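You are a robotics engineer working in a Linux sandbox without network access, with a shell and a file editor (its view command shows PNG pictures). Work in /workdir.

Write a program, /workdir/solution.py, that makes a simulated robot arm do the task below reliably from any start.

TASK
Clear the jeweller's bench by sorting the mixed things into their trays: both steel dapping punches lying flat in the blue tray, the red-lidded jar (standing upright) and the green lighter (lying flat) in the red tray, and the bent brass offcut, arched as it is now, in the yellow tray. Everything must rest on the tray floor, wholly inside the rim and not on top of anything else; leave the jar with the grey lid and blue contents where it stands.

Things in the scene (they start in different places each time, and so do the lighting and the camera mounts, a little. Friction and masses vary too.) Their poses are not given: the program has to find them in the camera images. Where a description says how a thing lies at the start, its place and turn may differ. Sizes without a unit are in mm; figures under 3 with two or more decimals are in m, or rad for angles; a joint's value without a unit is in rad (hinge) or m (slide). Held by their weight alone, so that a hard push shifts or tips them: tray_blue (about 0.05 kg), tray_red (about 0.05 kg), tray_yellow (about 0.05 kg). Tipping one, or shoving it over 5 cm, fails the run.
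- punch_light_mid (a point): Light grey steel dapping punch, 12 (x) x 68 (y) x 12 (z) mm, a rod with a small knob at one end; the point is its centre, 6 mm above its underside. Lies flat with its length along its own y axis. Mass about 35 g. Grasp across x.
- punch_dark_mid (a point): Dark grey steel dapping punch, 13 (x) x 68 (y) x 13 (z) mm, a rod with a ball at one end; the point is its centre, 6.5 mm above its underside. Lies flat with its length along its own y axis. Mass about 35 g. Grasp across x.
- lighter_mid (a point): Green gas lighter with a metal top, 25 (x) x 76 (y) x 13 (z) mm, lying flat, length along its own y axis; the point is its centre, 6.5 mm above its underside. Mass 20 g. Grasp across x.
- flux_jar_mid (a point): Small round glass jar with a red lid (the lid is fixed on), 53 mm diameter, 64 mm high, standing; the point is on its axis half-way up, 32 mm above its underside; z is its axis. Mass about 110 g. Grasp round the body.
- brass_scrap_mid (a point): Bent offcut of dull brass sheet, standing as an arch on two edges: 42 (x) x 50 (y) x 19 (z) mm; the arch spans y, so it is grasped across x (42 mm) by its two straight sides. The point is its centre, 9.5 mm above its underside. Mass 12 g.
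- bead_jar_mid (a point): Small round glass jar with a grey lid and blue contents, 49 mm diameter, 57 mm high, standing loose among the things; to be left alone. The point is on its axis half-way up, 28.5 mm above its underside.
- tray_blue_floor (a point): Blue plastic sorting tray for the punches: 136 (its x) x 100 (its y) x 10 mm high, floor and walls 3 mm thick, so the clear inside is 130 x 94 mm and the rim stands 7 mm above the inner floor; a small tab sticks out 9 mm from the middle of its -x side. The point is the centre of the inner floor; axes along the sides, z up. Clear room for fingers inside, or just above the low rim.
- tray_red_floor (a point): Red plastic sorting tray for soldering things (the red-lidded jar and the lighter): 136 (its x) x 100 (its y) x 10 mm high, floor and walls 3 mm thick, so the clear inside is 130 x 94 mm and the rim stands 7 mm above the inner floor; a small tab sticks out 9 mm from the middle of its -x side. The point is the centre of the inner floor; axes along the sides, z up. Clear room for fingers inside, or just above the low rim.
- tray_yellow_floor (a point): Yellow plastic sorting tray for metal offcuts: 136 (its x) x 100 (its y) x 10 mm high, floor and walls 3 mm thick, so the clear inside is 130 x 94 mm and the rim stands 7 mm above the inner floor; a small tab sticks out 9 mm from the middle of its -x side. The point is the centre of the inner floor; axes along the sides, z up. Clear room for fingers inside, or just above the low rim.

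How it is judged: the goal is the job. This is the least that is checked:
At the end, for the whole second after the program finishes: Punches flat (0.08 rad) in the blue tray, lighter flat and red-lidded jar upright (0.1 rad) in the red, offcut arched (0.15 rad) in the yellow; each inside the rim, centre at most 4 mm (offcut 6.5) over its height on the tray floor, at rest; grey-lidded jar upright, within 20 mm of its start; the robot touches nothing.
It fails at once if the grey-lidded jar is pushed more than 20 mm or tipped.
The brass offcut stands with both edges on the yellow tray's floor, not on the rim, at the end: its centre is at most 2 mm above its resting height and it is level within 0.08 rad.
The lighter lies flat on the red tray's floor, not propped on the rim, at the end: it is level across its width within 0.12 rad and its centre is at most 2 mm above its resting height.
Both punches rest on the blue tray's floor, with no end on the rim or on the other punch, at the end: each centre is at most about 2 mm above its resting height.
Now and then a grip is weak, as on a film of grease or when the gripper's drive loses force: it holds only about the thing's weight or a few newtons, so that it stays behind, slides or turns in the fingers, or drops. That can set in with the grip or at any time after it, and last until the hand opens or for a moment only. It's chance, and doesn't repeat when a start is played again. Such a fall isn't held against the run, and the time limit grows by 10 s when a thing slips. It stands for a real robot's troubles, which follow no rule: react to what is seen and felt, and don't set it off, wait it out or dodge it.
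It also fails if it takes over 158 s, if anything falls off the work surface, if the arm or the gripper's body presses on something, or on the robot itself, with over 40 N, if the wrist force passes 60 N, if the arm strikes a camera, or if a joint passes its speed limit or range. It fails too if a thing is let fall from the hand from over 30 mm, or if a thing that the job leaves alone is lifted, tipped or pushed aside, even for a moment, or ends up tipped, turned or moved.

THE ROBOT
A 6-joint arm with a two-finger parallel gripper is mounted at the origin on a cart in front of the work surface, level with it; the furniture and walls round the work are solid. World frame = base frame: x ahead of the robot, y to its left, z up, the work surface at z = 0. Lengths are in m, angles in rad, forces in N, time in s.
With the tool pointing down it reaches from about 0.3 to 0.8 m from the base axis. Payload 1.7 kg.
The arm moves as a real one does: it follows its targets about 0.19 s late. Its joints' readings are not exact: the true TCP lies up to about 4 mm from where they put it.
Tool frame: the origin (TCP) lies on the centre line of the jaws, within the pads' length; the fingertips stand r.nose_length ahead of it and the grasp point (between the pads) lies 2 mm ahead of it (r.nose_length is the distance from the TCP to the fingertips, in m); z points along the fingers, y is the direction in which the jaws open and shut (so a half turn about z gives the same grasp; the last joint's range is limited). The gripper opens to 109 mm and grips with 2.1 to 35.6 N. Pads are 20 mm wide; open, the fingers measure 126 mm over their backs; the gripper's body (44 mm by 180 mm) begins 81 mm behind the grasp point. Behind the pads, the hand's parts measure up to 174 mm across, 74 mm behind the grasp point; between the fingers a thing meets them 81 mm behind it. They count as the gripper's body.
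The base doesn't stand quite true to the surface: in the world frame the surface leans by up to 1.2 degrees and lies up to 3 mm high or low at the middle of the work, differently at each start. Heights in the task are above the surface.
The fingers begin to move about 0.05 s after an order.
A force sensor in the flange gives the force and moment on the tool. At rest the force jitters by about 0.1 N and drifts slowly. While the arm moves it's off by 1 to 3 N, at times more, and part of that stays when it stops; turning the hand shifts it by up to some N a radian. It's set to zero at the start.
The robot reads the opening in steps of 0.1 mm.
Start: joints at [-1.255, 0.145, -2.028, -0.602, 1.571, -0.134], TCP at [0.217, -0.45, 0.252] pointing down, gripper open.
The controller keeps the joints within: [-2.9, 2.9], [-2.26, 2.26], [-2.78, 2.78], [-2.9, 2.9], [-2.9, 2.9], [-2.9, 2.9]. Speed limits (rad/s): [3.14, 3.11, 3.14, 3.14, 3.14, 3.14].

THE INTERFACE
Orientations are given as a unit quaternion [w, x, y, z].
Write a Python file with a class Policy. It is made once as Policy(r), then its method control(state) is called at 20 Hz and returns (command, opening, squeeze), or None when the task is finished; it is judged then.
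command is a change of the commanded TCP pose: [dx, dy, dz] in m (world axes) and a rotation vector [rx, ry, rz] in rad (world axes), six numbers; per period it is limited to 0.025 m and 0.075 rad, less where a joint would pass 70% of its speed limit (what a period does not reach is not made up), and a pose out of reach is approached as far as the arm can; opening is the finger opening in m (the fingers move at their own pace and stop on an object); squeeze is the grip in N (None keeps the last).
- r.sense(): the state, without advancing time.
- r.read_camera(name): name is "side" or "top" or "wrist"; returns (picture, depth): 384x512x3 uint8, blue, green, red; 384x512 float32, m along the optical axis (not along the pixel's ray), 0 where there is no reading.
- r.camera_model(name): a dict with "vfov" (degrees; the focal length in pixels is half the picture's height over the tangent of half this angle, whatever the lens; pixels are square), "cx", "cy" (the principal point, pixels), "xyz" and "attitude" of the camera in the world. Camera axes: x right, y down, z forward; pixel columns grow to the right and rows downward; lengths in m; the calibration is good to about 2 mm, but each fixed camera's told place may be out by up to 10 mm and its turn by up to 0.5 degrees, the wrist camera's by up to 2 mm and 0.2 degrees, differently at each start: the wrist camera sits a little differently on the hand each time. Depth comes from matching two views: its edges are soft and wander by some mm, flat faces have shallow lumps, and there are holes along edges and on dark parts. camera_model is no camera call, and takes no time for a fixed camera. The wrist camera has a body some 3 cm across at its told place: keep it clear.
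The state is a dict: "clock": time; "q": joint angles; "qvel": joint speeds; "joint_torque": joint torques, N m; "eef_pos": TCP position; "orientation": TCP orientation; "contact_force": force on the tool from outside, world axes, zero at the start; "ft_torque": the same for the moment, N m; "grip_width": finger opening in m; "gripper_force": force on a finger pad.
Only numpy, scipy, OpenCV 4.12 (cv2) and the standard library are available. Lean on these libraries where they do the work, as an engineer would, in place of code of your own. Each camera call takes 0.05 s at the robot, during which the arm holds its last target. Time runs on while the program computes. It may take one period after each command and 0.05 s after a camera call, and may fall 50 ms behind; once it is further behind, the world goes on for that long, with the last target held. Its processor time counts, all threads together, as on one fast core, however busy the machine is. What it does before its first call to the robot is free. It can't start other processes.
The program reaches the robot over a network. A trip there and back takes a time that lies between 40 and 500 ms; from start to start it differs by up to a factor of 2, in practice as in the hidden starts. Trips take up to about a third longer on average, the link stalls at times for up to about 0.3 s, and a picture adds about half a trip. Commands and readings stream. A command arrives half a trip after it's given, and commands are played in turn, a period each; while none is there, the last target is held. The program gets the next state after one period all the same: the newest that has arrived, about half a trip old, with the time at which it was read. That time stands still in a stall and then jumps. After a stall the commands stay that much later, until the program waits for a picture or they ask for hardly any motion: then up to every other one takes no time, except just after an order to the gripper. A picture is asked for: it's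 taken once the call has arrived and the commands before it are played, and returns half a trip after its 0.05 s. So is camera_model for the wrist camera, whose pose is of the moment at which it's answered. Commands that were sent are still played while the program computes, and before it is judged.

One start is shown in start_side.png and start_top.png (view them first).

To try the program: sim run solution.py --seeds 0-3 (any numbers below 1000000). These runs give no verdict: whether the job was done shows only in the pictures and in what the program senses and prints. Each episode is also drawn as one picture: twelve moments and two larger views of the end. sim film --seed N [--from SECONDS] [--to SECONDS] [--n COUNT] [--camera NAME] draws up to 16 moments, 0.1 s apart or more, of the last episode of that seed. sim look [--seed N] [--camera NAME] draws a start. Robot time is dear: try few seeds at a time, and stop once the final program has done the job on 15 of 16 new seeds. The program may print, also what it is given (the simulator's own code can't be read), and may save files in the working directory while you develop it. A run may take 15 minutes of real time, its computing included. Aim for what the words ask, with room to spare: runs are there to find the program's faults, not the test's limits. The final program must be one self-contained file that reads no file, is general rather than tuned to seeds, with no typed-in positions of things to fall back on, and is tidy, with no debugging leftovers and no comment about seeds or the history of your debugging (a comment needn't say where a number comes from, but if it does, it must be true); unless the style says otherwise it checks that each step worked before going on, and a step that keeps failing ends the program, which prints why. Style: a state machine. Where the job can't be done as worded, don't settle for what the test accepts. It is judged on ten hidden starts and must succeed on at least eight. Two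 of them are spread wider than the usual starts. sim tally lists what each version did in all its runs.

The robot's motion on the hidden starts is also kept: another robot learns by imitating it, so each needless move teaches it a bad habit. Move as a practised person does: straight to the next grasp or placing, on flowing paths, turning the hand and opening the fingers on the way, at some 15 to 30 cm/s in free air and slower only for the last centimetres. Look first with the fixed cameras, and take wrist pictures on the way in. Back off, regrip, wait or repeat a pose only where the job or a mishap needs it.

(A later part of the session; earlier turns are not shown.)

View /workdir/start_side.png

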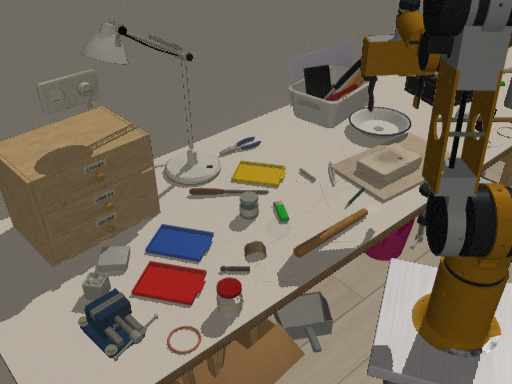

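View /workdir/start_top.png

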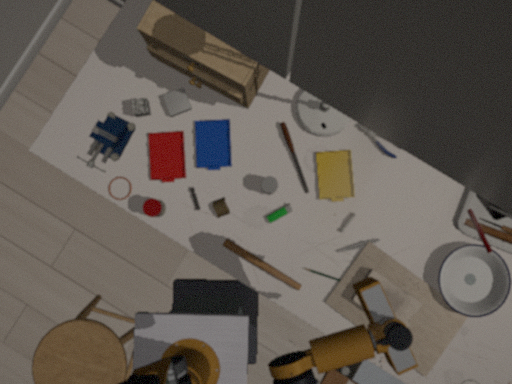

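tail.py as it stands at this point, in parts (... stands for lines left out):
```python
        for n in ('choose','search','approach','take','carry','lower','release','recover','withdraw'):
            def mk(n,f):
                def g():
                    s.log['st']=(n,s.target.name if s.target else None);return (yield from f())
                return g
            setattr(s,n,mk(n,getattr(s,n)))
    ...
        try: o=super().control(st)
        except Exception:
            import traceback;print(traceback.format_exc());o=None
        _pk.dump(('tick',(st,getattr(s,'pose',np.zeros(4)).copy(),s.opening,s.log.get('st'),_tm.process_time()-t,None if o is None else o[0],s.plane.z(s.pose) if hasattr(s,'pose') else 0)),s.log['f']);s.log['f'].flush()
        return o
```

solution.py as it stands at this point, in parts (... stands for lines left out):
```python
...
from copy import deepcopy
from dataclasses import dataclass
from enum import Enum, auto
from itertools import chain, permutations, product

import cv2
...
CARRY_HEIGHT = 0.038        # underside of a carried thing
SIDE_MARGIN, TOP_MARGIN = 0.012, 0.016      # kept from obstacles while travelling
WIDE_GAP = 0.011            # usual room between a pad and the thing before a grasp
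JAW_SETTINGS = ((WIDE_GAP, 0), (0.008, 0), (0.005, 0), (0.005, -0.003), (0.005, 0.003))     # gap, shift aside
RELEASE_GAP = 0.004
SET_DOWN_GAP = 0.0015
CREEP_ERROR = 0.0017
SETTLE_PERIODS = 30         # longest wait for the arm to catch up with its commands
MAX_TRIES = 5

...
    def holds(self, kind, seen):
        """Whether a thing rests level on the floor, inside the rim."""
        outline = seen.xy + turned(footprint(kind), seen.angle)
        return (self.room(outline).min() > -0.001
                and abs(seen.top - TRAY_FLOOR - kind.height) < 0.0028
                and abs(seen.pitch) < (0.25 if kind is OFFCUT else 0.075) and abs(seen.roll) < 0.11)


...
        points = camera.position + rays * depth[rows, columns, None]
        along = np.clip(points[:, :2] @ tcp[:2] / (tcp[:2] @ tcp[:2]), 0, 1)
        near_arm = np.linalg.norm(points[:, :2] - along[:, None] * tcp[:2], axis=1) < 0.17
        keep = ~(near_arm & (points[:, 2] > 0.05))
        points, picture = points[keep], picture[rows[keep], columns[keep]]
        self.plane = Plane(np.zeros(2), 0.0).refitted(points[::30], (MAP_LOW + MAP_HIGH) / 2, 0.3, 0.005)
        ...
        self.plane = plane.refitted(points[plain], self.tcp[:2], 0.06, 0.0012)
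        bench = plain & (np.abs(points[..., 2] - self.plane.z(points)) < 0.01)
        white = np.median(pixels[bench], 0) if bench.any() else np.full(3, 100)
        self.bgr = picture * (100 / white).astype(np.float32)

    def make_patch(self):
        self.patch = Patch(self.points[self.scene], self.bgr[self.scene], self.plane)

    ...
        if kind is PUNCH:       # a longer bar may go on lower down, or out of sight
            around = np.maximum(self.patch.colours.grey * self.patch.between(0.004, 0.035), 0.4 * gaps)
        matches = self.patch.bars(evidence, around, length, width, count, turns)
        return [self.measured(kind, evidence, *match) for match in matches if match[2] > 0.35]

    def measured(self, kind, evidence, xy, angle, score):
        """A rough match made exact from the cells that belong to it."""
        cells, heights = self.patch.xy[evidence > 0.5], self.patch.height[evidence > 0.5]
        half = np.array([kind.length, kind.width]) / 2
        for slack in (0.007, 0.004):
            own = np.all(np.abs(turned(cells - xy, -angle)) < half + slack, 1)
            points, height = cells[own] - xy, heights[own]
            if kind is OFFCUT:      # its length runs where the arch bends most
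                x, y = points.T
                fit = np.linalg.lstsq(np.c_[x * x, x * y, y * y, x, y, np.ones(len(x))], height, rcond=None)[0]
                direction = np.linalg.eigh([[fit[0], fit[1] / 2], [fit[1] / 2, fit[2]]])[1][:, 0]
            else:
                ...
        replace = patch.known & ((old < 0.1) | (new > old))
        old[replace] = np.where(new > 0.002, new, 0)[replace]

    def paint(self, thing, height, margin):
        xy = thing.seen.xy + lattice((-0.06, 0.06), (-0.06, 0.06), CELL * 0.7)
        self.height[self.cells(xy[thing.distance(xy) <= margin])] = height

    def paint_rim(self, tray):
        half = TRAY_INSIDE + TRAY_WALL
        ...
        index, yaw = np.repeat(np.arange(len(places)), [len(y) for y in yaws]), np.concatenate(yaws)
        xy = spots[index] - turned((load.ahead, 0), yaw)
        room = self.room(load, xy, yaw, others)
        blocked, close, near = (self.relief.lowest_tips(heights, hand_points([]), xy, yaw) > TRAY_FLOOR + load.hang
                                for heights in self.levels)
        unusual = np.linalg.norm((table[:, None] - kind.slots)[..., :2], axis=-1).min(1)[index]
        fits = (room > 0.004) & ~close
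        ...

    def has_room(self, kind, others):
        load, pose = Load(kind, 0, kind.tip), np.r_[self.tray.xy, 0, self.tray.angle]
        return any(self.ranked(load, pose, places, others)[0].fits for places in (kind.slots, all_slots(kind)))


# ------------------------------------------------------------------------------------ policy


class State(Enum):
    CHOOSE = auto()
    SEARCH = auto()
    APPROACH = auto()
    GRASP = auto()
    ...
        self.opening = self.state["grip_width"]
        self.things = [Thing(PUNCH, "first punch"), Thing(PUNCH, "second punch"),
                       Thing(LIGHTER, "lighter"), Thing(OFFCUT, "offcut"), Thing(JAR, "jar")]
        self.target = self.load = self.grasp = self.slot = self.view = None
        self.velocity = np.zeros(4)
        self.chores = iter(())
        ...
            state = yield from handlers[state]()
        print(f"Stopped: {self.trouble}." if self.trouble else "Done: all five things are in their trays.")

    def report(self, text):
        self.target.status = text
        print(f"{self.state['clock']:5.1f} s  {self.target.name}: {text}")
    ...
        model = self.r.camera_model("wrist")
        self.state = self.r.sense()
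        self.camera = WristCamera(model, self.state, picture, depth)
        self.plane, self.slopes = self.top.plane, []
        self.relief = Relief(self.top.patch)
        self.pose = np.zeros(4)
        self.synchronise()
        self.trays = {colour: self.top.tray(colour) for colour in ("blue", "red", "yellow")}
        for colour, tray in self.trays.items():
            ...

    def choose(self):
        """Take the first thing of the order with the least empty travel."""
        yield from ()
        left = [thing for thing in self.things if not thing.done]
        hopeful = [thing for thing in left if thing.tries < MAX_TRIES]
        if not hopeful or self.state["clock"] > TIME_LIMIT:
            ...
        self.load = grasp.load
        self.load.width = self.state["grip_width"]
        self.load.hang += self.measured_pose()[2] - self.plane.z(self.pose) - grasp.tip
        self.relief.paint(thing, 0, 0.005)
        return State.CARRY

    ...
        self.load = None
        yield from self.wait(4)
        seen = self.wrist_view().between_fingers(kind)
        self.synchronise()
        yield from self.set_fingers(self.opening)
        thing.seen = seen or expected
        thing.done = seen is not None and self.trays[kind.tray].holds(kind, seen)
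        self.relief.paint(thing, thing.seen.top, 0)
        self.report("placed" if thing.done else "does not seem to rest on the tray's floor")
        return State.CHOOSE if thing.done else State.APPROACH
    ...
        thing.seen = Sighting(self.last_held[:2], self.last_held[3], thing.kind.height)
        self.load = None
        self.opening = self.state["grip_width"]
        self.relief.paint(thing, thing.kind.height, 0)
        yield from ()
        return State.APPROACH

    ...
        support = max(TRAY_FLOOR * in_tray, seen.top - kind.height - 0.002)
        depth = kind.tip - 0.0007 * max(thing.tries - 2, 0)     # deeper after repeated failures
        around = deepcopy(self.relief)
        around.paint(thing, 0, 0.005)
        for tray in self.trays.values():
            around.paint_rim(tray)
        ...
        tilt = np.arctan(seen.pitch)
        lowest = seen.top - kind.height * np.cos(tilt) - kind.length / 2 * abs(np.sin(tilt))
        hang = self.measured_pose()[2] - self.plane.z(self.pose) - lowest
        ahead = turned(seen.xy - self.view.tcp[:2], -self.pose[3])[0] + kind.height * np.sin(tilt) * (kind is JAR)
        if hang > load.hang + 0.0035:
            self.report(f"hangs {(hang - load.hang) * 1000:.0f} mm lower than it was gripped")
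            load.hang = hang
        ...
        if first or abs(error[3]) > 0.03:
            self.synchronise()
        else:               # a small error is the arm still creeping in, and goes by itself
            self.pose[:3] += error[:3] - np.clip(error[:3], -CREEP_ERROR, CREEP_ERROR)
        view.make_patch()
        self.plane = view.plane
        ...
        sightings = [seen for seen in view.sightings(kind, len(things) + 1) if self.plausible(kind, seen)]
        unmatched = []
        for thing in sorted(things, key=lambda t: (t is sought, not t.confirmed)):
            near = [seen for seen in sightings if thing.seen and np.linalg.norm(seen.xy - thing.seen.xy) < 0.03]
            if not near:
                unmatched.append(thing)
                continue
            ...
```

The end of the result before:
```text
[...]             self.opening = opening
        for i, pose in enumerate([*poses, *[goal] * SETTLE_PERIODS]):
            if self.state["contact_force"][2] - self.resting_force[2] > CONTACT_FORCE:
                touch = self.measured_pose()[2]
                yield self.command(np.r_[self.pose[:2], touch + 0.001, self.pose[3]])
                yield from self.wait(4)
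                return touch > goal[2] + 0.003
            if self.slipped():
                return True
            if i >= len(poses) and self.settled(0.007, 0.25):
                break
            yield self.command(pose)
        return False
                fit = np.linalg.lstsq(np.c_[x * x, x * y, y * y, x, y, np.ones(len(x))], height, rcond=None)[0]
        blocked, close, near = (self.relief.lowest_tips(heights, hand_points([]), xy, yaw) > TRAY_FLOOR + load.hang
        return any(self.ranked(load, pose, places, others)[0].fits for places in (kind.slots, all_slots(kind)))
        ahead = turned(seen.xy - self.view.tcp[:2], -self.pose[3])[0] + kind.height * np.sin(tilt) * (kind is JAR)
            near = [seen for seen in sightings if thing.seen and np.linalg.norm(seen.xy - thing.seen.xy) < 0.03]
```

```bash
cd /workdir; cat > ed11.py <<'E'
s=open('solution.py').read()
def rep(a,b):
    global s
    assert a in s,a
    s=s.replace(a,b)
rep("keep = ~(near_arm & (points[:, 2] > 0.05))","keep = ~(near_arm & (points[:, 2] > 0.09))")
rep('''    def paint(self, thing, height, margin):
        xy = thing.seen.xy + lattice((-0.06, 0.06), (-0.06, 0.06), CELL * 0.7)
        self.height[self.cells(xy[thing.distance(xy) <= margin])] = height
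''','''    def cells_under(self, thing, margin):
        xy = thing.seen.xy + lattice((-0.06, 0.06), (-0.06, 0.06), CELL * 0.7)
        return self.cells(xy[thing.distance(xy) <= margin])

    def remove(self, thing):
        self.height[self.cells_under(thing, 0.005)] = 0

    def add(self, thing):
        cells = self.cells_under(thing, 0)
        self.height[cells] = np.maximum(self.height[cells], thing.seen.top)
''')
rep("paint_rim","add_rim")
rep("around.paint(thing, 0, 0.005)","around.remove(thing)")
rep("self.relief.paint(thing, 0, 0.005)","self.relief.remove(thing)")
rep("self.relief.paint(thing, thing.seen.top, 0)","self.relief.add(thing)")
rep("self.relief.paint(thing, thing.kind.height, 0)\n        yield from ()","self.relief.add(thing)")
rep('''        return (self.room(outline).min() > -0.001
                and abs(seen.top - TRAY_FLOOR - kind.height) < 0.0028
                and abs(seen.pitch) < (0.25 if kind is OFFCUT else 0.075) and abs(seen.roll) < 0.11)''',
'''        # The offcut's uneven arch says little of its level, so it must be well clear of the rim.
        room, pitch = (0.003, 0.25) if kind is OFFCUT else (-0.001, 0.075)
        return (self.room(outline).min() > room and abs(seen.top - TRAY_FLOOR - kind.height) < 0.0028
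                and abs(seen.pitch) < pitch and abs(seen.roll) < 0.11)''')
rep("        yield from ()\n","")
rep("class State(Enum):\n","class State(Enum):\n    SURVEY = auto()\n")
rep("from itertools import","from inspect import isgenerator\nfrom itertools import")
a=s.index("        self.target = self.load = self.grasp");b=s.index("    def report(")
s=s[:a]+'''        self.top = self.camera = self.view = None               # set by the survey and by each look
        self.trays = self.relief = self.plane = None
        self.slopes = []                # of the bench in each wrist picture
        self.target = self.grasp = self.load = self.slot = self.last_held = None
        self.pose = np.zeros(4)         # commanded fingertip x, y, z, yaw
        self.hand = None                # commanded orientation
        self.velocity = np.zeros(4)     # change of pose in the last period
        self.resting_force = np.zeros(3)
        self.chores = iter(())          # picture work, done a piece per period
        self.trouble = None
        self.steps = self.run()

    def control(self, state):
        self.state = state
        next(self.chores, None)
        command = next(self.steps, None)
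        return None if command is None else (command, self.opening, SQUEEZE)

    def run(self):
        """The state machine.  A handler returns the next state; those that move yield commands."""
        handlers = {State.SURVEY: self.survey, State.CHOOSE: self.choose, State.SEARCH: self.search,
                    State.APPROACH: self.approach, State.GRASP: self.take, State.CARRY: self.carry,
                    State.LOWER: self.lower, State.RELEASE: self.release,
                    State.RECOVER: self.recover, State.WITHDRAW: self.withdraw}
        state = State.SURVEY
        while state is not None:
            outcome = handlers[state]()
            state = (yield from outcome) if isgenerator(outcome) else outcome
        print(f"Stopped: {self.trouble}." if self.trouble else "Done: all five things are in their trays.")

'''+s[b:]
rep("self.plane, self.slopes = self.top.plane, []","self.plane = self.top.plane")
rep("        self.pose = np.zeros(4)\n        self.synchronise()","        self.synchronise()")
rep('''                fit = np.linalg.lstsq(np.c_[x * x, x * y, y * y, x, y, np.ones(len(x))], height, rcond=None)[0]''',
'''                terms = np.c_[x * x, x * y, y * y, x, y, np.ones(len(x))]
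                fit = np.linalg.lstsq(terms, height, rcond=None)[0]''')
rep('''        blocked, close, near = (self.relief.lowest_tips(heights, hand_points([]), xy, yaw) > TRAY_FLOOR + load.hang
''','''        body, tip = hand_points([]), TRAY_FLOOR + load.hang
        blocked, close, near = (self.relief.lowest_tips(heights, body, xy, yaw) > tip
''')
rep("[0].fits for places in (kind.slots, all_slots(kind)))","[0].fits\n                   for places in (kind.slots, all_slots(kind)))")
rep('''[0] + kind.height * np.sin(tilt) * (kind is JAR)
''','''[0]
        if kind is JAR:     # its foot counts, not its lid
            ahead += kind.height * np.sin(tilt)
''')
rep("near = [seen for seen in sightings if thing.seen and","near = [seen for seen in sightings\n                    if thing.seen and")
rep("CREEP_ERROR = 0.0017\n","SETTLING_ERROR = 0.0017     # what is left of the arm's lag when a picture is taken\n")
rep("-CREEP_ERROR, CREEP_ERROR","-SETTLING_ERROR, SETTLING_ERROR")
rep('''JAW_SETTINGS = ((WIDE_GAP, 0), (0.008, 0), (0.005, 0), (0.005, -0.003), (0.005, 0.003))     # gap, shift aside''',
'''JAW_SETTINGS = ((WIDE_GAP, 0), (0.008, 0), (0.005, 0), (0.005, -0.003), (0.005, 0.003))  # gap, offset''')
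rep("        self.bgr = picture * (100 / white).astype(np.float32)\n","        self.bgr = picture * (100 / white).astype(np.float32)\n        self.patch = None\n")
rep('''        self.top = self.camera = self.view = None               # set by the survey and by each look''','''        self.top = self.camera = self.view = None''')
# measured(): guard against a match with too few cells
rep('''        return [self.measured(kind, evidence, *match) for match in matches if match[2] > 0.35]''','''        found = [self.measured(kind, evidence, *match) for match in matches if match[2] > 0.35]
        return [seen for seen in found if seen]''')
rep('''            points, height = cells[own] - xy, heights[own]
''','''            if own.sum() < 20:
                return None
            points, height = cells[own] - xy, heights[own]
''')
rep('''"""A rough match made exact from the cells that belong to it."""''','''"""A rough match made exact from the cells that belong to it, or None if they are too few."""''')
open('solution.py','w').write(s)
t=open('tail.py').read()
t=t.replace("return (yield from f())","o=f();return (yield from o) if isgenerator(o) else o").replace("if hasattr(s,'pose') else 0","if s.plane else 0")
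open('tail.py','w').write(t)
E
python3 ed11.py; python3 -m pyflakes solution.py 2>&1 | head; sim run solution.py --seeds 100-107
```

```text
seed 100: ran (40.14 s, 0.16 s of it while the program computed)
  peaks (forces smoothed over 0.04 s; joint_speed as a share of its limit): {'wrist_N': 6.8, 'joint_speed': 0.37}
  printed:
      4.3 s  first punch: slipped out of the fingers
     10.8 s  first punch: placed
     17.3 s  lighter: placed
     23.5 s  second punch: placed
     30.6 s  offcut: placed
     37.6 s  jar: placed
    Done: all five things are in their trays.
seed 101: ran (38.51 s, 0.15 s of it while the program computed)
  peaks (forces smoothed over 0.04 s; joint_speed as a share of its limit): {'wrist_N': 7.73, 'joint_speed': 0.44}
  printed:
      7.6 s  offcut: placed
     14.2 s  lighter: placed
     20.7 s  jar: placed
     28.6 s  second punch: placed
     36.0 s  first punch: placed
    Done: all five things are in their trays.
seed 102: ran (35.62 s, 0.3 s of it while the program computed)
  peaks (forces smoothed over 0.04 s; joint_speed as a share of its limit): {'wrist_N': 6.5, 'joint_speed': 0.54}
  printed:
      7.3 s  first punch: placed
     14.2 s  lighter: placed
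     20.1 s  second punch: placed
     26.4 s  jar: placed
     33.2 s  offcut: placed
    Done: all five things are in their trays.
seed 103: ran (37.88 s, 0.24 s of it while the program computed)
  peaks (forces smoothed over 0.04 s; joint_speed as a share of its limit): {'wrist_N': 6.62, 'joint_speed': 0.43}
  printed:
      8.0 s  jar: placed
     14.7 s  lighter: placed
     22.8 s  first punch: placed
     29.2 s  offcut: placed
     35.4 s  second punch: placed
    Done: all five things are in their trays.
seed 104: ran (33.78 s, 0.21 s of it while the program computed)
  peaks (forces smoothed over 0.04 s; joint_speed as a share of its limit): {'wrist_N': 7.39, 'joint_speed': 0.46}
  printed:
      6.4 s  offcut: placed
     12.1 s  lighter: placed
     18.1 s  jar: placed
     25.4 s  first punch: placed
     31.3 s  second punch: placed
    Done: all five things are in their trays.
seed 105: ran (34.73 s, 0.34 s of it while the program computed)
  peaks (forces smoothed over 0.04 s; joint_speed as a share of its limit): {'wrist_N': 6.74, 'joint_speed': 0.4}
  printed:
      7.0 s  offcut: placed
     13.6 s  first punch: placed
     20.2 s  lighter: placed
     26.8 s  jar: placed
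     26.8 s  second punch: searching
     33.3 s  second punch: not found
    Stopped: gave up on the second punch (not found).
seed 106: ran (40.28 s, 0.24 s of it while the program computed)
  peaks (forces smoothed over 0.04 s; joint_speed as a share of its limit): {'wrist_N': 6.44, 'joint_speed': 0.44}
  printed:
      7.9 s  offcut: placed
     15.4 s  lighter: placed
     22.0 s  jar: placed
     30.0 s  first punch: placed
     37.7 s  second punch: placed
    Done: all five things are in their trays.
seed 107: ran (39.2 s, 0.21 s of it while the program computed)
  peaks (forces smoothed over 0.04 s; joint_speed as a share of its limit): {'wrist_N': 6.46, 'joint_speed': 0.53}
  printed:
      7.9 s  offcut: placed
     14.9 s  lighter: placed
     21.9 s  first punch: placed
     28.7 s  jar: placed
     36.4 s  second punch: placed
    Done: all five things are in their trays.
seed 100 drawn, picture: /workdir/pics/film_61_100.png
seed 101 drawn, picture: /workdir/pics/film_61_101.png
seed 102 drawn, picture: /workdir/pics/film_61_102.png
seed 103 drawn, picture: /workdir/pics/film_61_103.png
seed 104 drawn, picture: /workdir/pics/film_61_104.png
seed 105 drawn, picture: /workdir/pics/film_61_105.png
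seed 106 drawn, picture: /workdir/pics/film_61_106.png
seed 107 drawn, picture: /workdir/pics/film_61_107.png
8 run
```

View /workdir/pics/film_61_105.png

```bash
cd /workdir; cat solution.py
```

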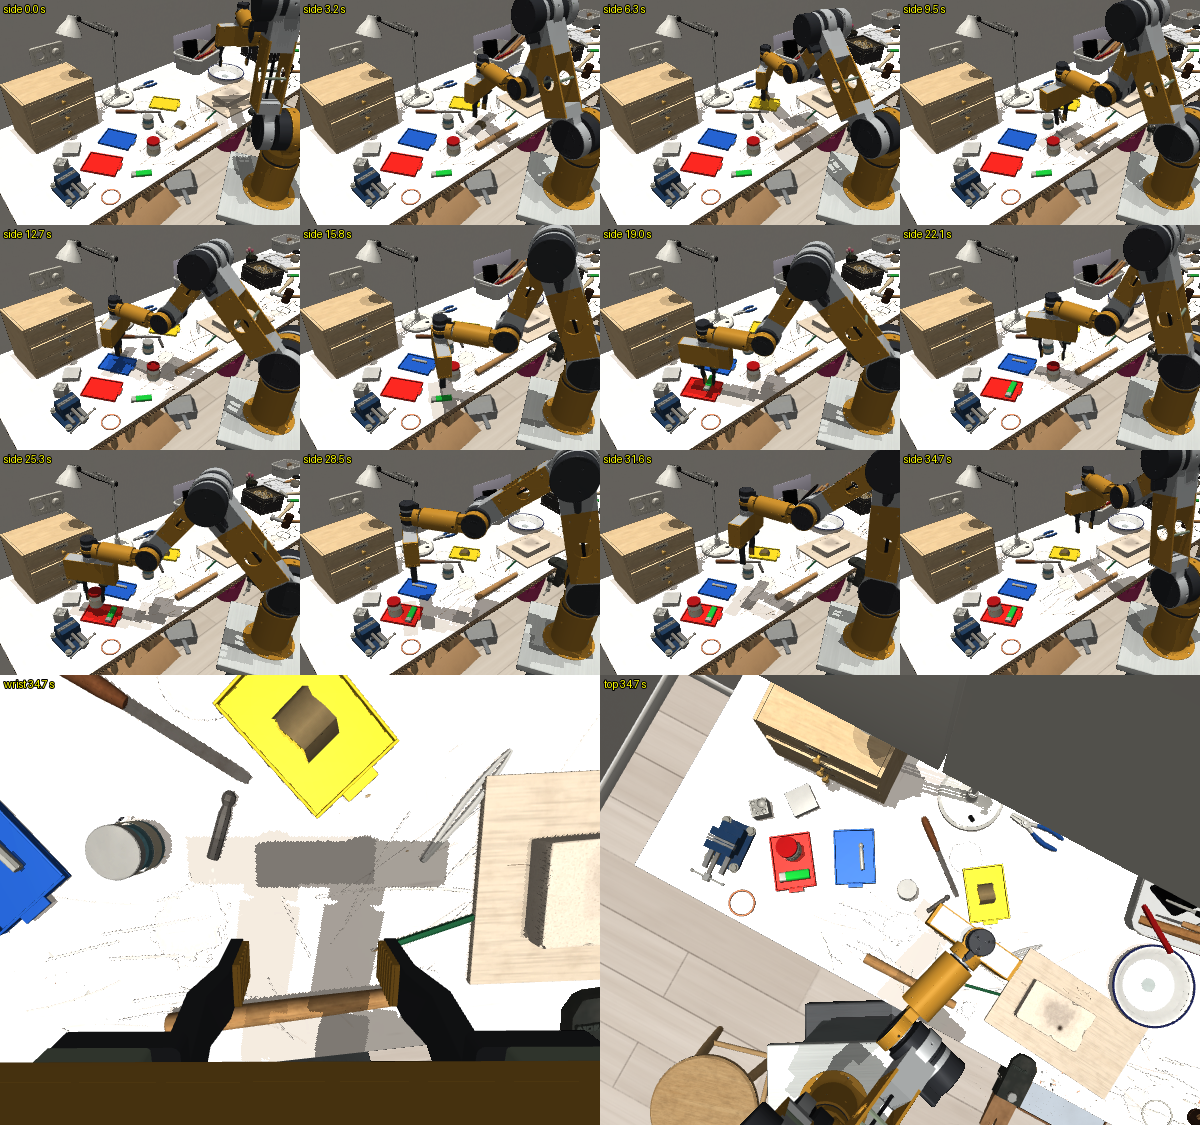

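```text
"""Clear the jeweller's bench: sort two punches, a lighter, a jar and an offcut into their trays.

The top camera gives a first guess of everything.  Each thing then goes through the states
APPROACH, GRASP, CARRY, LOWER and RELEASE.  A wrist picture on the way in corrects each guess, the
finger opening is watched while a thing is held, and a picture at the release confirms the result.
Lengths are in m and angles in rad; a height is measured from the bench, a z in the world frame.
"""
from copy import deepcopy
from dataclasses import dataclass
from enum import Enum, auto
from inspect import isgenerator
from itertools import chain, permutations, product

import cv2
import numpy as np
from scipy.spatial.transform import Rotation
from scipy.stats import theilslopes

cv2.setNumThreads(1)

# ------------------------------------------------------------------------------------ the job


@dataclass(frozen=True)
class Kind:
    name: str
    tray: str
    length: float       # along the pads
    width: float        # across the jaws
    height: float       # of its top where it is gripped
    tip: float          # fingertip height above its underside when gripped
    slots: tuple        # usual places in the tray: x, y, direction of its length


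ACROSS = np.pi / 2
PUNCH = Kind("punch", "blue", 0.068, 0.011, 0.011, 0.0026,
             ((-0.026, 0, ACROSS), (0.026, 0, ACROSS), (0, -0.018, 0), (0, 0.018, 0)))
LIGHTER = Kind("lighter", "red", 0.076, 0.025, 0.013, 0.004,
               ((-0.034, 0, ACROSS), (0.034, 0, ACROSS)))
OFFCUT = Kind("offcut", "yellow", 0.050, 0.042, 0.019, 0.007, ((0, 0, 0), (0, 0, ACROSS)))
JAR = Kind("jar", "red", 0.053, 0.053, 0.064, 0.020, ((-0.027, 0, 0), (0.027, 0, 0)))
KINDS = (PUNCH, LIGHTER, OFFCUT, JAR)

TRAY_INSIDE = np.array([0.065, 0.047])      # half sizes
TRAY_WALL = TRAY_FLOOR = 0.003
TRAY_HEIGHT = 0.010

# ------------------------------------------------------------------------------------ the robot

PERIOD = 0.05
TIME_LIMIT = 150.0
SPEED, ACCELERATION = 0.28, 0.8             # level travel
CREEP_SPEED = 0.004                         # where a touch is expected: the arm is stiff
TURN_SPEED, TURN_ACCELERATION = 1.3, 4.0
YAW_RANGE = 2.4             # about the radial direction; keeps the last joint off its limits
EASY_REACH = 0.70           # loose things are looked for within this radius, and at the trays
SQUEEZE = 15.0
CONTACT_FORCE = 7.0
BODY_FRONT = 0.0225         # tool x of the face of the gripper's body that the wrist camera sees
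BODY_EDGE = -0.0874         # tool z of that face's lower edge, as the wrist camera should see it

LOOK_HEIGHT = 0.085         # fingertip heights for wrist pictures
WIDE_LOOK_HEIGHT = 0.13     # from here the fingers hide nothing near the place below them
SEARCH_HEIGHT = 0.20
CARRY_HEIGHT = 0.038        # underside of a carried thing
SIDE_MARGIN, TOP_MARGIN = 0.012, 0.016      # kept from obstacles while travelling
WIDE_GAP = 0.011            # usual room between a pad and the thing before a grasp
JAW_SETTINGS = ((WIDE_GAP, 0), (0.008, 0), (0.005, 0), (0.005, -0.003), (0.005, 0.003))  # gap, offset
RELEASE_GAP = 0.004
SET_DOWN_GAP = 0.0015
SETTLING_ERROR = 0.0017     # what is left of the arm's lag when a picture is taken
SETTLE_PERIODS = 30         # longest wait for the arm to catch up with its commands
MAX_TRIES = 5

CELL = 0.002                # size of a map cell
MAP_LOW, MAP_HIGH = np.array([0.16, -0.76]), np.array([0.92, 0.44])

# ------------------------------------------------------------------------------------ geometry


def rotation(quaternion):
    return Rotation.from_quat(quaternion, scalar_first=True)


def turned(points, angle):
    """Points (..., 2) turned about the origin; the angle broadcasts against them."""
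    points = np.asarray(points, float)
    c, s = np.cos(angle), np.sin(angle)
    return np.stack([c * points[..., 0] - s * points[..., 1],
                     s * points[..., 0] + c * points[..., 1]], -1)


def ramp(value, low, high):
    return np.clip((value - low) / (high - low), 0, 1)


def lattice(x_range, y_range, step):
    """Points that fill a rectangle, edges included."""
    axes = [np.linspace(a, b, int(np.ceil(abs(b - a) / step)) + 1) for a, b in (x_range, y_range)]
    return np.stack(np.meshgrid(*axes), -1).reshape(-1, 2)


def footprint(kind):
    """Points that cover a thing's underside, in its own frame."""
    half = np.array([kind.length, kind.width]) / 2
    points = lattice((-half[0], half[0]), (-half[1], half[1]), 0.007)
    if kind is JAR:
        points /= np.maximum(np.linalg.norm(points, axis=1, keepdims=True) / half[0], 1)
    return points


def allowed_yaws(angle, step, xy):
    """All angle + n * step that the last joint allows over xy."""
    radial = np.arctan2(xy[1], xy[0])
    first = np.ceil((radial - YAW_RANGE - angle) / step)
    return np.arange(angle + first * step, radial + YAW_RANGE, step)


@dataclass
class Plane:
    slope: np.ndarray
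    offset: float

    def z(self, xy):
        return np.asarray(xy)[..., :2] @ self.slope + self.offset

    def refitted(self, points, focus, reach, tolerance):
        """The bench plane among the points, most exact within reach of the focus."""
        points = points[np.abs(points[:, 2] - self.z(points)) < 0.04].astype(float)
        if len(points) < 100:
            return self
        error = points[:, 2] - self.z(points)
        error -= np.median(error)
        weight = np.exp(-np.sum((points[:, :2] - focus) ** 2, 1) / (2 * reach) ** 2)
        basis = np.c_[points[:, :2], np.ones(len(points))]
        for factor in (6, 3, 1.5, 1, 1):
            w = weight * (np.abs(error) < factor * tolerance)
            fit = np.linalg.lstsq(basis * w[:, None], points[:, 2] * w, rcond=None)[0]
            error = points[:, 2] - basis @ fit
        return Plane(fit[:2], fit[2])


@dataclass
class Sighting:
    """Where a thing lies."""
    xy: np.ndarray
    angle: float            # direction of its length
    top: float              # height of its top at its middle
    score: float = 1.0
    pitch: float = 0.0      # slope of its top along its length
    roll: float = 0.0       # and across it


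@dataclass(eq=False)
class Thing:
    kind: Kind
    name: str
    seen: Sighting = None   # None while it is lost
    confirmed: bool = False     # seen by the wrist camera
    done: bool = False
    tries: int = 0
    status: str = ""        # what last happened to it

    def distance(self, points):
        """Distance of points (..., 2) from its outline, negative inside."""
        local = turned(points - self.seen.xy, -self.seen.angle)
        if self.kind is JAR:
            return np.linalg.norm(local, axis=-1) - JAR.width / 2
        beyond = np.abs(local) - np.array([self.kind.length, self.kind.width]) / 2
        return np.linalg.norm(np.maximum(beyond, 0), axis=-1) + np.minimum(beyond.max(-1), 0)


@dataclass
class Tray:
    xy: np.ndarray
    angle: float

    def room(self, points):
        """How far points (..., 2) lie inside the rim."""
        return np.min(TRAY_INSIDE - np.abs(turned(points - self.xy, -self.angle)), -1)

    def holds(self, kind, seen):
        """Whether a thing rests level on the floor, inside the rim."""
        outline = seen.xy + turned(footprint(kind), seen.angle)
        # The offcut's uneven arch says little of its level, so it must be well clear of the rim.
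        room, pitch = (0.003, 0.25) if kind is OFFCUT else (-0.001, 0.075)
        return (self.room(outline).min() > room and abs(seen.top - TRAY_FLOOR - kind.height) < 0.0028
                and abs(seen.pitch) < pitch and abs(seen.roll) < 0.11)


# ------------------------------------------------------------------------------------ vision


class Colours:
    """How much each of some white-balanced pixels belongs to each colour, 0 to 1."""

    def __init__(self, bgr):
        b, g, r = np.moveaxis(bgr + 5, -1, 0)
        self.red = ramp(r / np.maximum(g, b), 1.5, 2.0)
        self.green = ramp(g / np.maximum(r, b), 1.2, 1.5)
        self.blue = ramp(b / r, 1.4, 1.8)
        self.yellow = ramp(np.minimum(r, g) / b, 1.4, 1.7)
        self.brass = ramp(g / b, 1.07, 1.18) * (1 - ramp(r / g, 1.35, 1.6)) * (1 - self.green)
        self.grey = 1 - np.maximum.reduce([self.red, self.green, self.blue, self.yellow])
        self.brightness = (b + g + r) / 3


class Camera:
    def __init__(self, model):
        self.focal = 192 / np.tan(np.radians(model["vfov"]) / 2)
        self.centre = np.array([model["cx"], model["cy"]])
        self.position = np.array(model["xyz"], float)
        self.axes = rotation(model["attitude"]).as_matrix()

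    def rays(self, u, v):
        u, v = np.broadcast_arrays(u, v)
        local = np.stack([u - self.centre[0], v - self.centre[1], np.full(u.shape, self.focal)], -1)
        return (local @ self.axes.T / self.focal).astype(np.float32)

    def pixels(self, points):
        local = (points - self.position) @ self.axes
        return local[:, :2] / local[:, 2:] * self.focal + self.centre


def clean_depth(depth):
    """Depth with small holes filled, and a mask without the smear at depth edges."""
    far = np.float32(9)
    depth = np.where(depth > 0, depth, far)
    depth = cv2.medianBlur(depth, 3)
    for _ in range(2):
        depth = np.where(depth < far, depth, cv2.erode(depth, np.ones((3, 3), np.uint8)))
    step = cv2.morphologyEx(depth, cv2.MORPH_GRADIENT, np.ones((3, 3), np.uint8))
    return depth, (depth < far) & (step < 0.04 * depth)


class WristCamera(Camera):
    """The wrist camera in the tool frame, its mount corrected from a picture of the hand."""

    def __init__(self, model, state, picture, depth):
        super().__init__(model)
        tool = rotation(state["orientation"]).as_matrix()
        self.position = tool.T @ (self.position - state["eef_pos"])
        self.axes = tool.T @ self.axes
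        self.all_rays = self.rays(np.arange(512)[None], np.arange(384)[:, None])
        self.position = self.position + self.mount_error(picture, depth)

    def mount_error(self, picture, depth):
        points = self.points(depth)
        front = np.median(points[355:380, 100:400, 0][depth[355:380, 100:400] > 0])
        fingers = points[(depth > 0) & (np.abs(points[..., 2] + 0.04) < 0.02)][:, 1]
        middle = (np.median(fingers[fingers < 0]) + np.median(fingers[fingers > 0])) / 2
        first_row = 315
        fall = -np.diff(picture[first_row:355, 215:315, 0].mean(1))     # the body has no blue in it
        peak = 2 + np.argmax(fall[2:-2])
        rows = np.arange(peak - 2, peak + 3)
        edge_row = first_row + 0.5 + np.average(rows, weights=np.maximum(fall[rows], 1e-6))
        ray = self.rays(265, edge_row)
        edge = self.position[2] + ray[2] * (front - self.position[0]) / ray[0]
        return np.clip([BODY_FRONT - front, -middle, BODY_EDGE - edge], -0.004, 0.004)

    def points(self, depth):
        return self.all_rays * depth[..., None] + self.position.astype(np.float32)

    def hand_mask(self, opening):
        """The pixels that the hand covers."""
        mask = np.zeros((384, 512), np.uint8)
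        mask[322:] = 1
        inner = opening / 2
        slices = ((0.010, 0.009, 0.015), (0.010, 0.014, -0.020), (0.012, 0.014, -0.066),
                  (0.020, 0.034, -0.068), (0.020, 0.034, -0.080))       # half width, thickness, z
        for side, pair in product((-1, 1), zip(slices, slices[1:])):
            corners = [(x, side * y, z) for half, thick, z in pair
                       for x in (-half, half) for y in (inner, inner + thick)]
            hull = cv2.convexHull(self.pixels(np.array(corners)).astype(np.int32))
            cv2.fillConvexPoly(mask, hull, 1)
        return mask


class Patch:
    """A picture redrawn from straight above: a height and a colour for each map cell."""

    def __init__(self, points, bgr, plane):
        height = points[:, 2] - plane.z(points)
        cells = np.rint((points[:, :2] - MAP_LOW) / CELL).astype(np.int32)
        size = np.rint((MAP_HIGH - MAP_LOW) / CELL)
        keep = np.flatnonzero((cells[:, 0] >= 0) & (cells[:, 0] < size[0]) & (cells[:, 1] >= 0)
                              & (cells[:, 1] < size[1]) & (height > -0.03) & (height < 0.55))
        ix, iy = cells[keep].T
        first = np.array([ix.min(), iy.min()])
        highest = np.full((iy.max() + 1 - first[1], ix.max() + 1 - first[0]), -1, np.int64)
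        rank = ((height[keep] + 0.03) * 1e5).astype(np.int64) << 24 | keep
        np.maximum.at(highest.ravel(), (iy - first[1]) * highest.shape[1] + ix - first[0], rank)
        self.known = highest >= 0
        source = np.where(self.known, highest & 0xFFFFFF, keep[0])
        self.height = np.where(self.known, height[source], 0).astype(np.float32)
        self.bgr = np.where(self.known[..., None], bgr[source], 100).astype(np.float32)
        self.colours = Colours(self.bgr)
        self.first = first
        self.window = np.s_[first[1]:iy.max() + 1, first[0]:ix.max() + 1]
        columns, rows = np.meshgrid(np.arange(highest.shape[1]), np.arange(highest.shape[0]))
        self.xy = MAP_LOW + (np.stack([columns, rows], -1) + first) * CELL

    def between(self, low, high):
        return ramp(self.height, low - 0.001, low + 0.001) * (self.height < high)

    def shows(self, xy, radius):
        near = np.linalg.norm(self.xy - xy, axis=-1) < radius
        return self.known[near].sum() > 0.85 * np.pi * (radius / CELL) ** 2

    def bars(self, evidence, around, length, width, count, turns):
        """The best matches (xy, angle, score) of a bar of evidence with little around it."""
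        pad = int(length / 2 / CELL) + 16
        inner, outer = (cv2.copyMakeBorder(cv2.blur(image.astype(np.float32), (3, 3)), *[pad] * 4,
                                           cv2.BORDER_CONSTANT, value=beyond)
                        for image, beyond in ((evidence, 0), (around, 0.4)))
        core = cv2.blur(inner, (max(int(0.7 * width / CELL), 3),) * 2)
        rows, columns = np.nonzero(core > 0.3)
        spaced = (rows + columns) % 2 == 0 if width < 0.015 else (rows % 2 == 0) & (columns % 2 == 0)
        rows, columns = rows[spaced], columns[spaced]
        if not len(rows):
            return []
        centres, angles = rows * inner.shape[1] + columns, np.arange(turns) * np.pi / turns

        def mean(image, x_range, y_range):
            cells = np.rint(turned(lattice(x_range, y_range, 0.009), angles[:, None]) / CELL).astype(int)
            offsets = cells[..., 1] * inner.shape[1] + cells[..., 0]
            return sum(image.take(centres[:, None] + offset) for offset in offsets.T) / offsets.shape[1]

        x, y = length / 2, width / 2
        flanks = [mean(outer, (-x, x), (side * (y + 0.012),) * 2) for side in (-1, 1)]
        ends = [mean(outer, (side * (x + 0.012), side * (x + 0.024)), (-y, y)) for side in (-1, 1)]
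        scores = mean(inner, (-x, x), (-y, y)) - 0.7 * np.maximum(*flanks) - 0.8 * np.maximum(*ends)
        angle, score = angles[scores.argmax(1)], scores.max(1)
< truncated lines 334-1006 >
        thing.seen = seen or expected
        thing.done = seen is not None and self.trays[kind.tray].holds(kind, seen)
        self.relief.add(thing)
        self.report("placed" if thing.done else "does not seem to rest on the tray's floor")
        return State.CHOOSE if thing.done else State.APPROACH

    def recover(self):
        """After a slip, expect the thing below the place where the fingers lost it."""
        thing = self.target
        self.report("slipped out of the fingers")
        thing.seen = Sighting(self.last_held[:2], self.last_held[3], thing.kind.height)
        self.load = None
        self.opening = self.state["grip_width"]
        self.relief.add(thing)
        return State.APPROACH

    def withdraw(self):
        """Lift the hand clear and take a last look."""
        height = max(LOOK_HEIGHT, self.pose[2] - self.plane.z(self.pose))
        yield from self.move(self.pose[:2], height, self.pose[3])
        if self.trouble:
            return None
        yield from self.look()
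        self.finish_chores()
        return None if all(thing.done for thing in self.things) else State.CHOOSE

    # ---- decisions

    def plan_grasp(self, thing):
        """The grasp with room for the hand that needs the least turning, here and at the tray."""
        kind, seen = thing.kind, thing.seen
        in_tray = any(tray.room(seen.xy) > 0 for tray in self.trays.values())
        support = max(TRAY_FLOOR * in_tray, seen.top - kind.height - 0.002)
        depth = kind.tip - 0.0007 * max(thing.tries - 2, 0)     # deeper after repeated failures
        around = deepcopy(self.relief)
        around.remove(thing)
        for tray in self.trays.values():
            around.add_rim(tray)
        levels = [(around.widened(margin), weight)
                  for margin, weight in ((0, 10.0), (0.002, 5.0), (0.004, 2.0), (0.008, 0.4))]

        def slot_from(yaw):
            return self.plan_slot(thing, Load(kind, 0, kind.tip), np.r_[seen.xy, 0, yaw])

        if kind is JAR:
            yaws, alongs = allowed_yaws(self.pose[3], np.pi / 12, seen.xy), (0,)
            efforts = 0.6 * np.abs(yaws - slot_from(self.pose[3]).yaw)
        else:
            yaws = allowed_yaws(seen.angle, np.pi, seen.xy)
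            alongs = (0, -0.005, 0.005) if kind is OFFCUT else (0, -0.006, 0.006, -0.013, 0.013)
            efforts = np.array([slot_from(yaw).cost for yaw in yaws])
        efforts += np.abs(yaws - self.pose[3]) + 0.3 * np.abs(yaws - np.arctan2(seen.xy[1], seen.xy[0]))

        best_cost, best = np.inf, None
        for (gap, aside), along in product(JAW_SETTINGS, alongs):
            opening = kind.width + 2 * gap
            xy = seen.xy + turned((along, 0), seen.angle) + turned((0, aside), yaws)
            tip = depth + max(support + seen.pitch * along * (support > 0), 0)
            hand = hand_points([opening, kind.width])
            overlaps = [np.maximum(around.lowest_tips(heights, hand, xy, yaws) + 0.001 - tip, 0)
                        for heights, _ in levels]
            costs = efforts + 40 * (abs(along) + WIDE_GAP - gap) + 150 * abs(aside)
            costs += sum(weight * np.sqrt(overlap / 0.01) for overlap, (_, weight) in zip(overlaps, levels))
            i = np.argmin(costs)
            if costs[i] < best_cost:
                load = Load(kind, -along * np.cos(yaws[i] - seen.angle), depth)
                best_cost, best = costs[i], Grasp(xy[i], yaws[i], tip, opening, load, overlaps[1][i])
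        return best

    def plan_slot(self, thing, load, pose, chosen=None):
        """Where to set a load down, coming from a pose, so that its tray-mate still fits in too."""
        kind, tray = load.kind, self.trays[load.kind.tray]
        planner = SlotPlanner(tray, self.relief)
        others = [other for other in self.things
                  if other is not thing and other.seen and tray.room(other.seen.xy) > -0.02]
        mates = [other for other in self.things
                 if other is not thing and other.kind.tray == kind.tray and not other.done]
        if chosen:
            slot = planner.ranked(load, pose, [chosen.place], others)[0]
            if slot.fits:
                return slot
        usual = planner.ranked(load, pose, kind.slots, others)
        if mates and not others:
            slots = chain(usual, planner.ranked(load, pose, shifted_slots(kind), others))
            return next((slot for slot in slots if slot.fits and planner.has_room(
                mates[0].kind, [Thing(kind, thing.name, slot.sighting)])), usual[0])
        if usual[0].fits and abs(usual[0].yaw - pose[3]) < 1.7:
            return usual[0]
        return planner.ranked(load, pose, all_slots(kind), others)[0]

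    def update_load(self, seen):
        """Allow for a thing that has slid or turned in the fingers."""
        load, kind = self.load, self.load.kind
        tilt = np.arctan(seen.pitch)
        lowest = seen.top - kind.height * np.cos(tilt) - kind.length / 2 * abs(np.sin(tilt))
        hang = self.measured_pose()[2] - self.plane.z(self.pose) - lowest
        ahead = turned(seen.xy - self.view.tcp[:2], -self.pose[3])[0]
        if kind is JAR:     # its foot counts, not its lid
            ahead += kind.height * np.sin(tilt)
        if hang > load.hang + 0.0035:
            self.report(f"hangs {(hang - load.hang) * 1000:.0f} mm lower than it was gripped")
            load.hang = hang
        if abs(ahead - load.ahead) > 0.002:
            load.ahead = ahead

    # ---- seeing

    def wrist_view(self):
        picture, depth = self.r.read_camera("wrist")
        self.state = self.r.sense()
        return WristView(self.camera, picture, depth, self.state, self.plane, self.load is not None)

    def look(self):
        """Take a wrist picture.  What is not needed at once is worked out during the next move."""
        for waited in range(SETTLE_PERIODS):
            if waited >= 3 and self.settled(0.006, 0.07):
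                break
            yield from self.wait(1)
        self.finish_chores()
        first = self.view is None
        self.view = view = self.wrist_view()
        self.resting_force = self.state["contact_force"]
        error = self.measured_pose() - self.pose
        if first or abs(error[3]) > 0.03:
            self.synchronise()
        else:               # a small error is the arm still creeping in, and goes by itself
            self.pose[:3] += error[:3] - np.clip(error[:3], -SETTLING_ERROR, SETTLING_ERROR)
        view.make_patch()
        self.plane = view.plane
        self.slopes.append(view.plane.slope)
        if first:
            offset = self.top.offset_to(view.patch)
            self.relief.shift(offset)
            for item in [*self.trays.values(), *(thing.seen for thing in self.things if thing.seen)]:
                item.xy = item.xy + offset
        self.relief.merge(view.patch)
        for colour, tray in self.trays.items():
            view.refit_tray(colour, tray)
        if self.load is None:
            self.update_things(view, self.target.kind)
        others = [kind for kind in KINDS if kind is not self.target.kind]
        self.chores = (self.update_things(view, kind) for kind in others)

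    def finish_chores(self):
        for _ in self.chores:
            pass

    def update_things(self, view, kind):
        """Match what a view shows of one kind with the things of that kind."""
        sought = None if self.target.done else self.target
        things = [thing for thing in self.things if thing.kind is kind]
        sightings = [seen for seen in view.sightings(kind, len(things) + 1) if self.plausible(kind, seen)]
        unmatched = []
        for thing in sorted(things, key=lambda t: (t is sought, not t.confirmed)):
            near = [seen for seen in sightings
                    if thing.seen and np.linalg.norm(seen.xy - thing.seen.xy) < 0.03]
            if not near:
                unmatched.append(thing)
                continue
            seen = max(near, key=lambda s: s.score - 15 * np.linalg.norm(s.xy - thing.seen.xy))
            sightings = [other for other in sightings if other is not seen]
            if thing is sought or view.patch.shows(seen.xy, kind.length / 2 + 0.006):
                self.accept(thing, seen)
        for thing in sorted(unmatched, key=lambda t: (t is not sought, t.confirmed,
                                                      t.seen.score if t.seen else 0)):
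            gone = thing.seen is None or thing is sought or view.patch.shows(thing.seen.xy, 0.04)
            if sightings and sightings[0].score > 0.72 and (gone or not thing.confirmed):
                self.accept(thing, sightings.pop(0))
            elif thing.seen and view.is_bare(thing):
                thing.seen, thing.confirmed, thing.done = None, False, False

    def plausible(self, kind, seen):
        """Whether a sighting can be a loose thing: at a tray, or on the bench in easy reach."""
        if any(tray.room(seen.xy) > -0.04 for tray in self.trays.values()):
            return seen.top < kind.height + 0.016
        return np.linalg.norm(seen.xy) < EASY_REACH and abs(seen.top - kind.height) < 0.2 * kind.length

    def accept(self, thing, seen):
        """Take over a wrist sighting, and judge a thing anew if it has come to lie elsewhere."""
        unmoved = thing.done and np.linalg.norm(seen.xy - thing.seen.xy) < 0.008
        thing.seen, thing.confirmed = seen, True
        if not unmoved:
            thing.done = self.trays[thing.kind.tray].holds(thing.kind, seen) and self.leaves_room(thing)

    def leaves_room(self, thing):
        """Whether whatever else belongs in the thing's tray still fits in."""
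        planner = SlotPlanner(self.trays[thing.kind.tray], self.relief)
        return all(planner.has_room(other.kind, [thing]) for other in self.things
                   if other is not thing and other.kind.tray == thing.kind.tray and not other.done)

    # ---- moving

    def attitude(self, yaw):
        """The hand pointing square at the bench."""
        slope = np.mean(self.slopes, 0) if self.slopes else self.plane.slope
        return Rotation.from_rotvec([slope[1], -slope[0], 0]) * Rotation.from_euler("xz", [np.pi, yaw])

    def measured_pose(self):
        tool = rotation(self.state["orientation"]).as_matrix()
        tip = self.state["eef_pos"] + self.r.nose_length * tool[:, 2]
        yaw = np.arctan2(tool[1, 0], tool[0, 0])
        return np.r_[tip, yaw + 2 * np.pi * np.rint((self.pose[3] - yaw) / (2 * np.pi))]

    def synchronise(self):
        """With the arm at rest, count the next moves from where it really is."""
        self.pose = self.measured_pose()
        self.hand = rotation(self.state["orientation"])

    def command(self, pose):
        """The command for one period that takes the hand to a fingertip pose."""
        level = self.attitude(self.pose[3]) * self.hand.inv()
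        hand = (self.attitude(pose[3]) * self.attitude(self.pose[3]).inv()
                * Rotation.from_rotvec(0.2 * level.as_rotvec()) * self.hand)
        nose = (0, 0, self.r.nose_length)
        shift = pose[:3] - self.pose[:3] - hand.apply(nose) + self.hand.apply(nose)
        turn = (hand * self.hand.inv()).as_rotvec()
        self.velocity, self.pose, self.hand = pose - self.pose, np.array(pose), hand
        return np.r_[shift, turn]

    def settled(self, distance, joint_speed):
        """Whether the arm has caught up with its commands."""
        return (np.linalg.norm((self.measured_pose() - self.pose)[:3]) < distance
                and np.abs(self.state["qvel"]).max() < joint_speed)

    def slipped(self):
        if self.load is None:
            return False
        if self.state["grip_width"] > self.load.width - 0.001:
            self.last_held = self.measured_pose()
        return self.state["grip_width"] < 0.75 * self.load.width - 0.001

    def wait(self, periods):
        for _ in range(periods):
            self.slipped()
            yield np.zeros(6)

    def set_fingers(self, opening):
        """Order an opening and wait until the fingers are there or have stopped on something."""
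        self.opening = opening
        start = earlier = self.state
        for _ in range(40):
            width, clock = self.state["grip_width"], self.state["clock"]
            if abs(width - opening) < 0.002:
                return
            if clock - earlier["clock"] > 0.08:
                if abs(width - earlier["grip_width"]) < 0.0004 and abs(width - start["grip_width"]) > 0.002:
                    return
                earlier = self.state
            yield np.zeros(6)

    def path_to(self, xy, height, yaw, opening, waypoint):
        goal = np.r_[xy, self.plane.z(xy) + height, yaw]
        openings = [self.load.width] if self.load else [self.opening, opening or self.opening]
        # A thing that stays behind must come out of the fingers rather than be dragged along.
        lift = self.load.kind.height - self.load.hang if self.load and waypoint else 0.0
        return plan_path(self.relief, self.plane, hand_points(openings, self.load),
                         self.pose, goal, waypoint, lift)

    def move(self, xy, height, yaw, opening=None):
        """Travel to a waypoint, setting the fingers once they are clear.  True if the load slips."""
        poses, clear = self.path_to(xy, height, yaw, opening, True)
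        for pose in poses:
            if self.slipped():
                for _ in range(3):
                    yield self.command(self.pose + 0.6 * self.velocity)
                return True
            if opening is not None and self.measured_pose()[2] > clear:
                self.opening = opening
            yield self.command(pose)
        if opening is not None and self.opening != opening:
            yield from self.wait(4)
            yield from self.set_fingers(opening)
        return False

    def descend(self, xy, height, yaw, opening=None, doubt=0.0):
        """Go down to a grasp or a slot, backing off on contact.  True if stopped well short."""
        creep = np.arange(doubt + 0.001, 0, -CREEP_SPEED * PERIOD) if doubt > 0.001 else np.zeros(1)
        poses = self.path_to(xy, height + creep[0], yaw, opening, False)[0]
        poses = np.vstack([poses, poses[-1] + np.outer(creep[1:] - creep[0], (0, 0, 1, 0))])
        goal = poses[-1]
        if opening is not None:
            self.opening = opening
        for i, pose in enumerate([*poses, *[goal] * SETTLE_PERIODS]):
            if self.state["contact_force"][2] - self.resting_force[2] > CONTACT_FORCE:
                touch = self.measured_pose()[2]
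                yield self.command(np.r_[self.pose[:2], touch + 0.001, self.pose[3]])
                yield from self.wait(4)
                return touch > goal[2] + 0.003
            if self.slipped():
                return True
            if i >= len(poses) and self.settled(0.007, 0.25):
                break
            yield self.command(pose)
        return False
```

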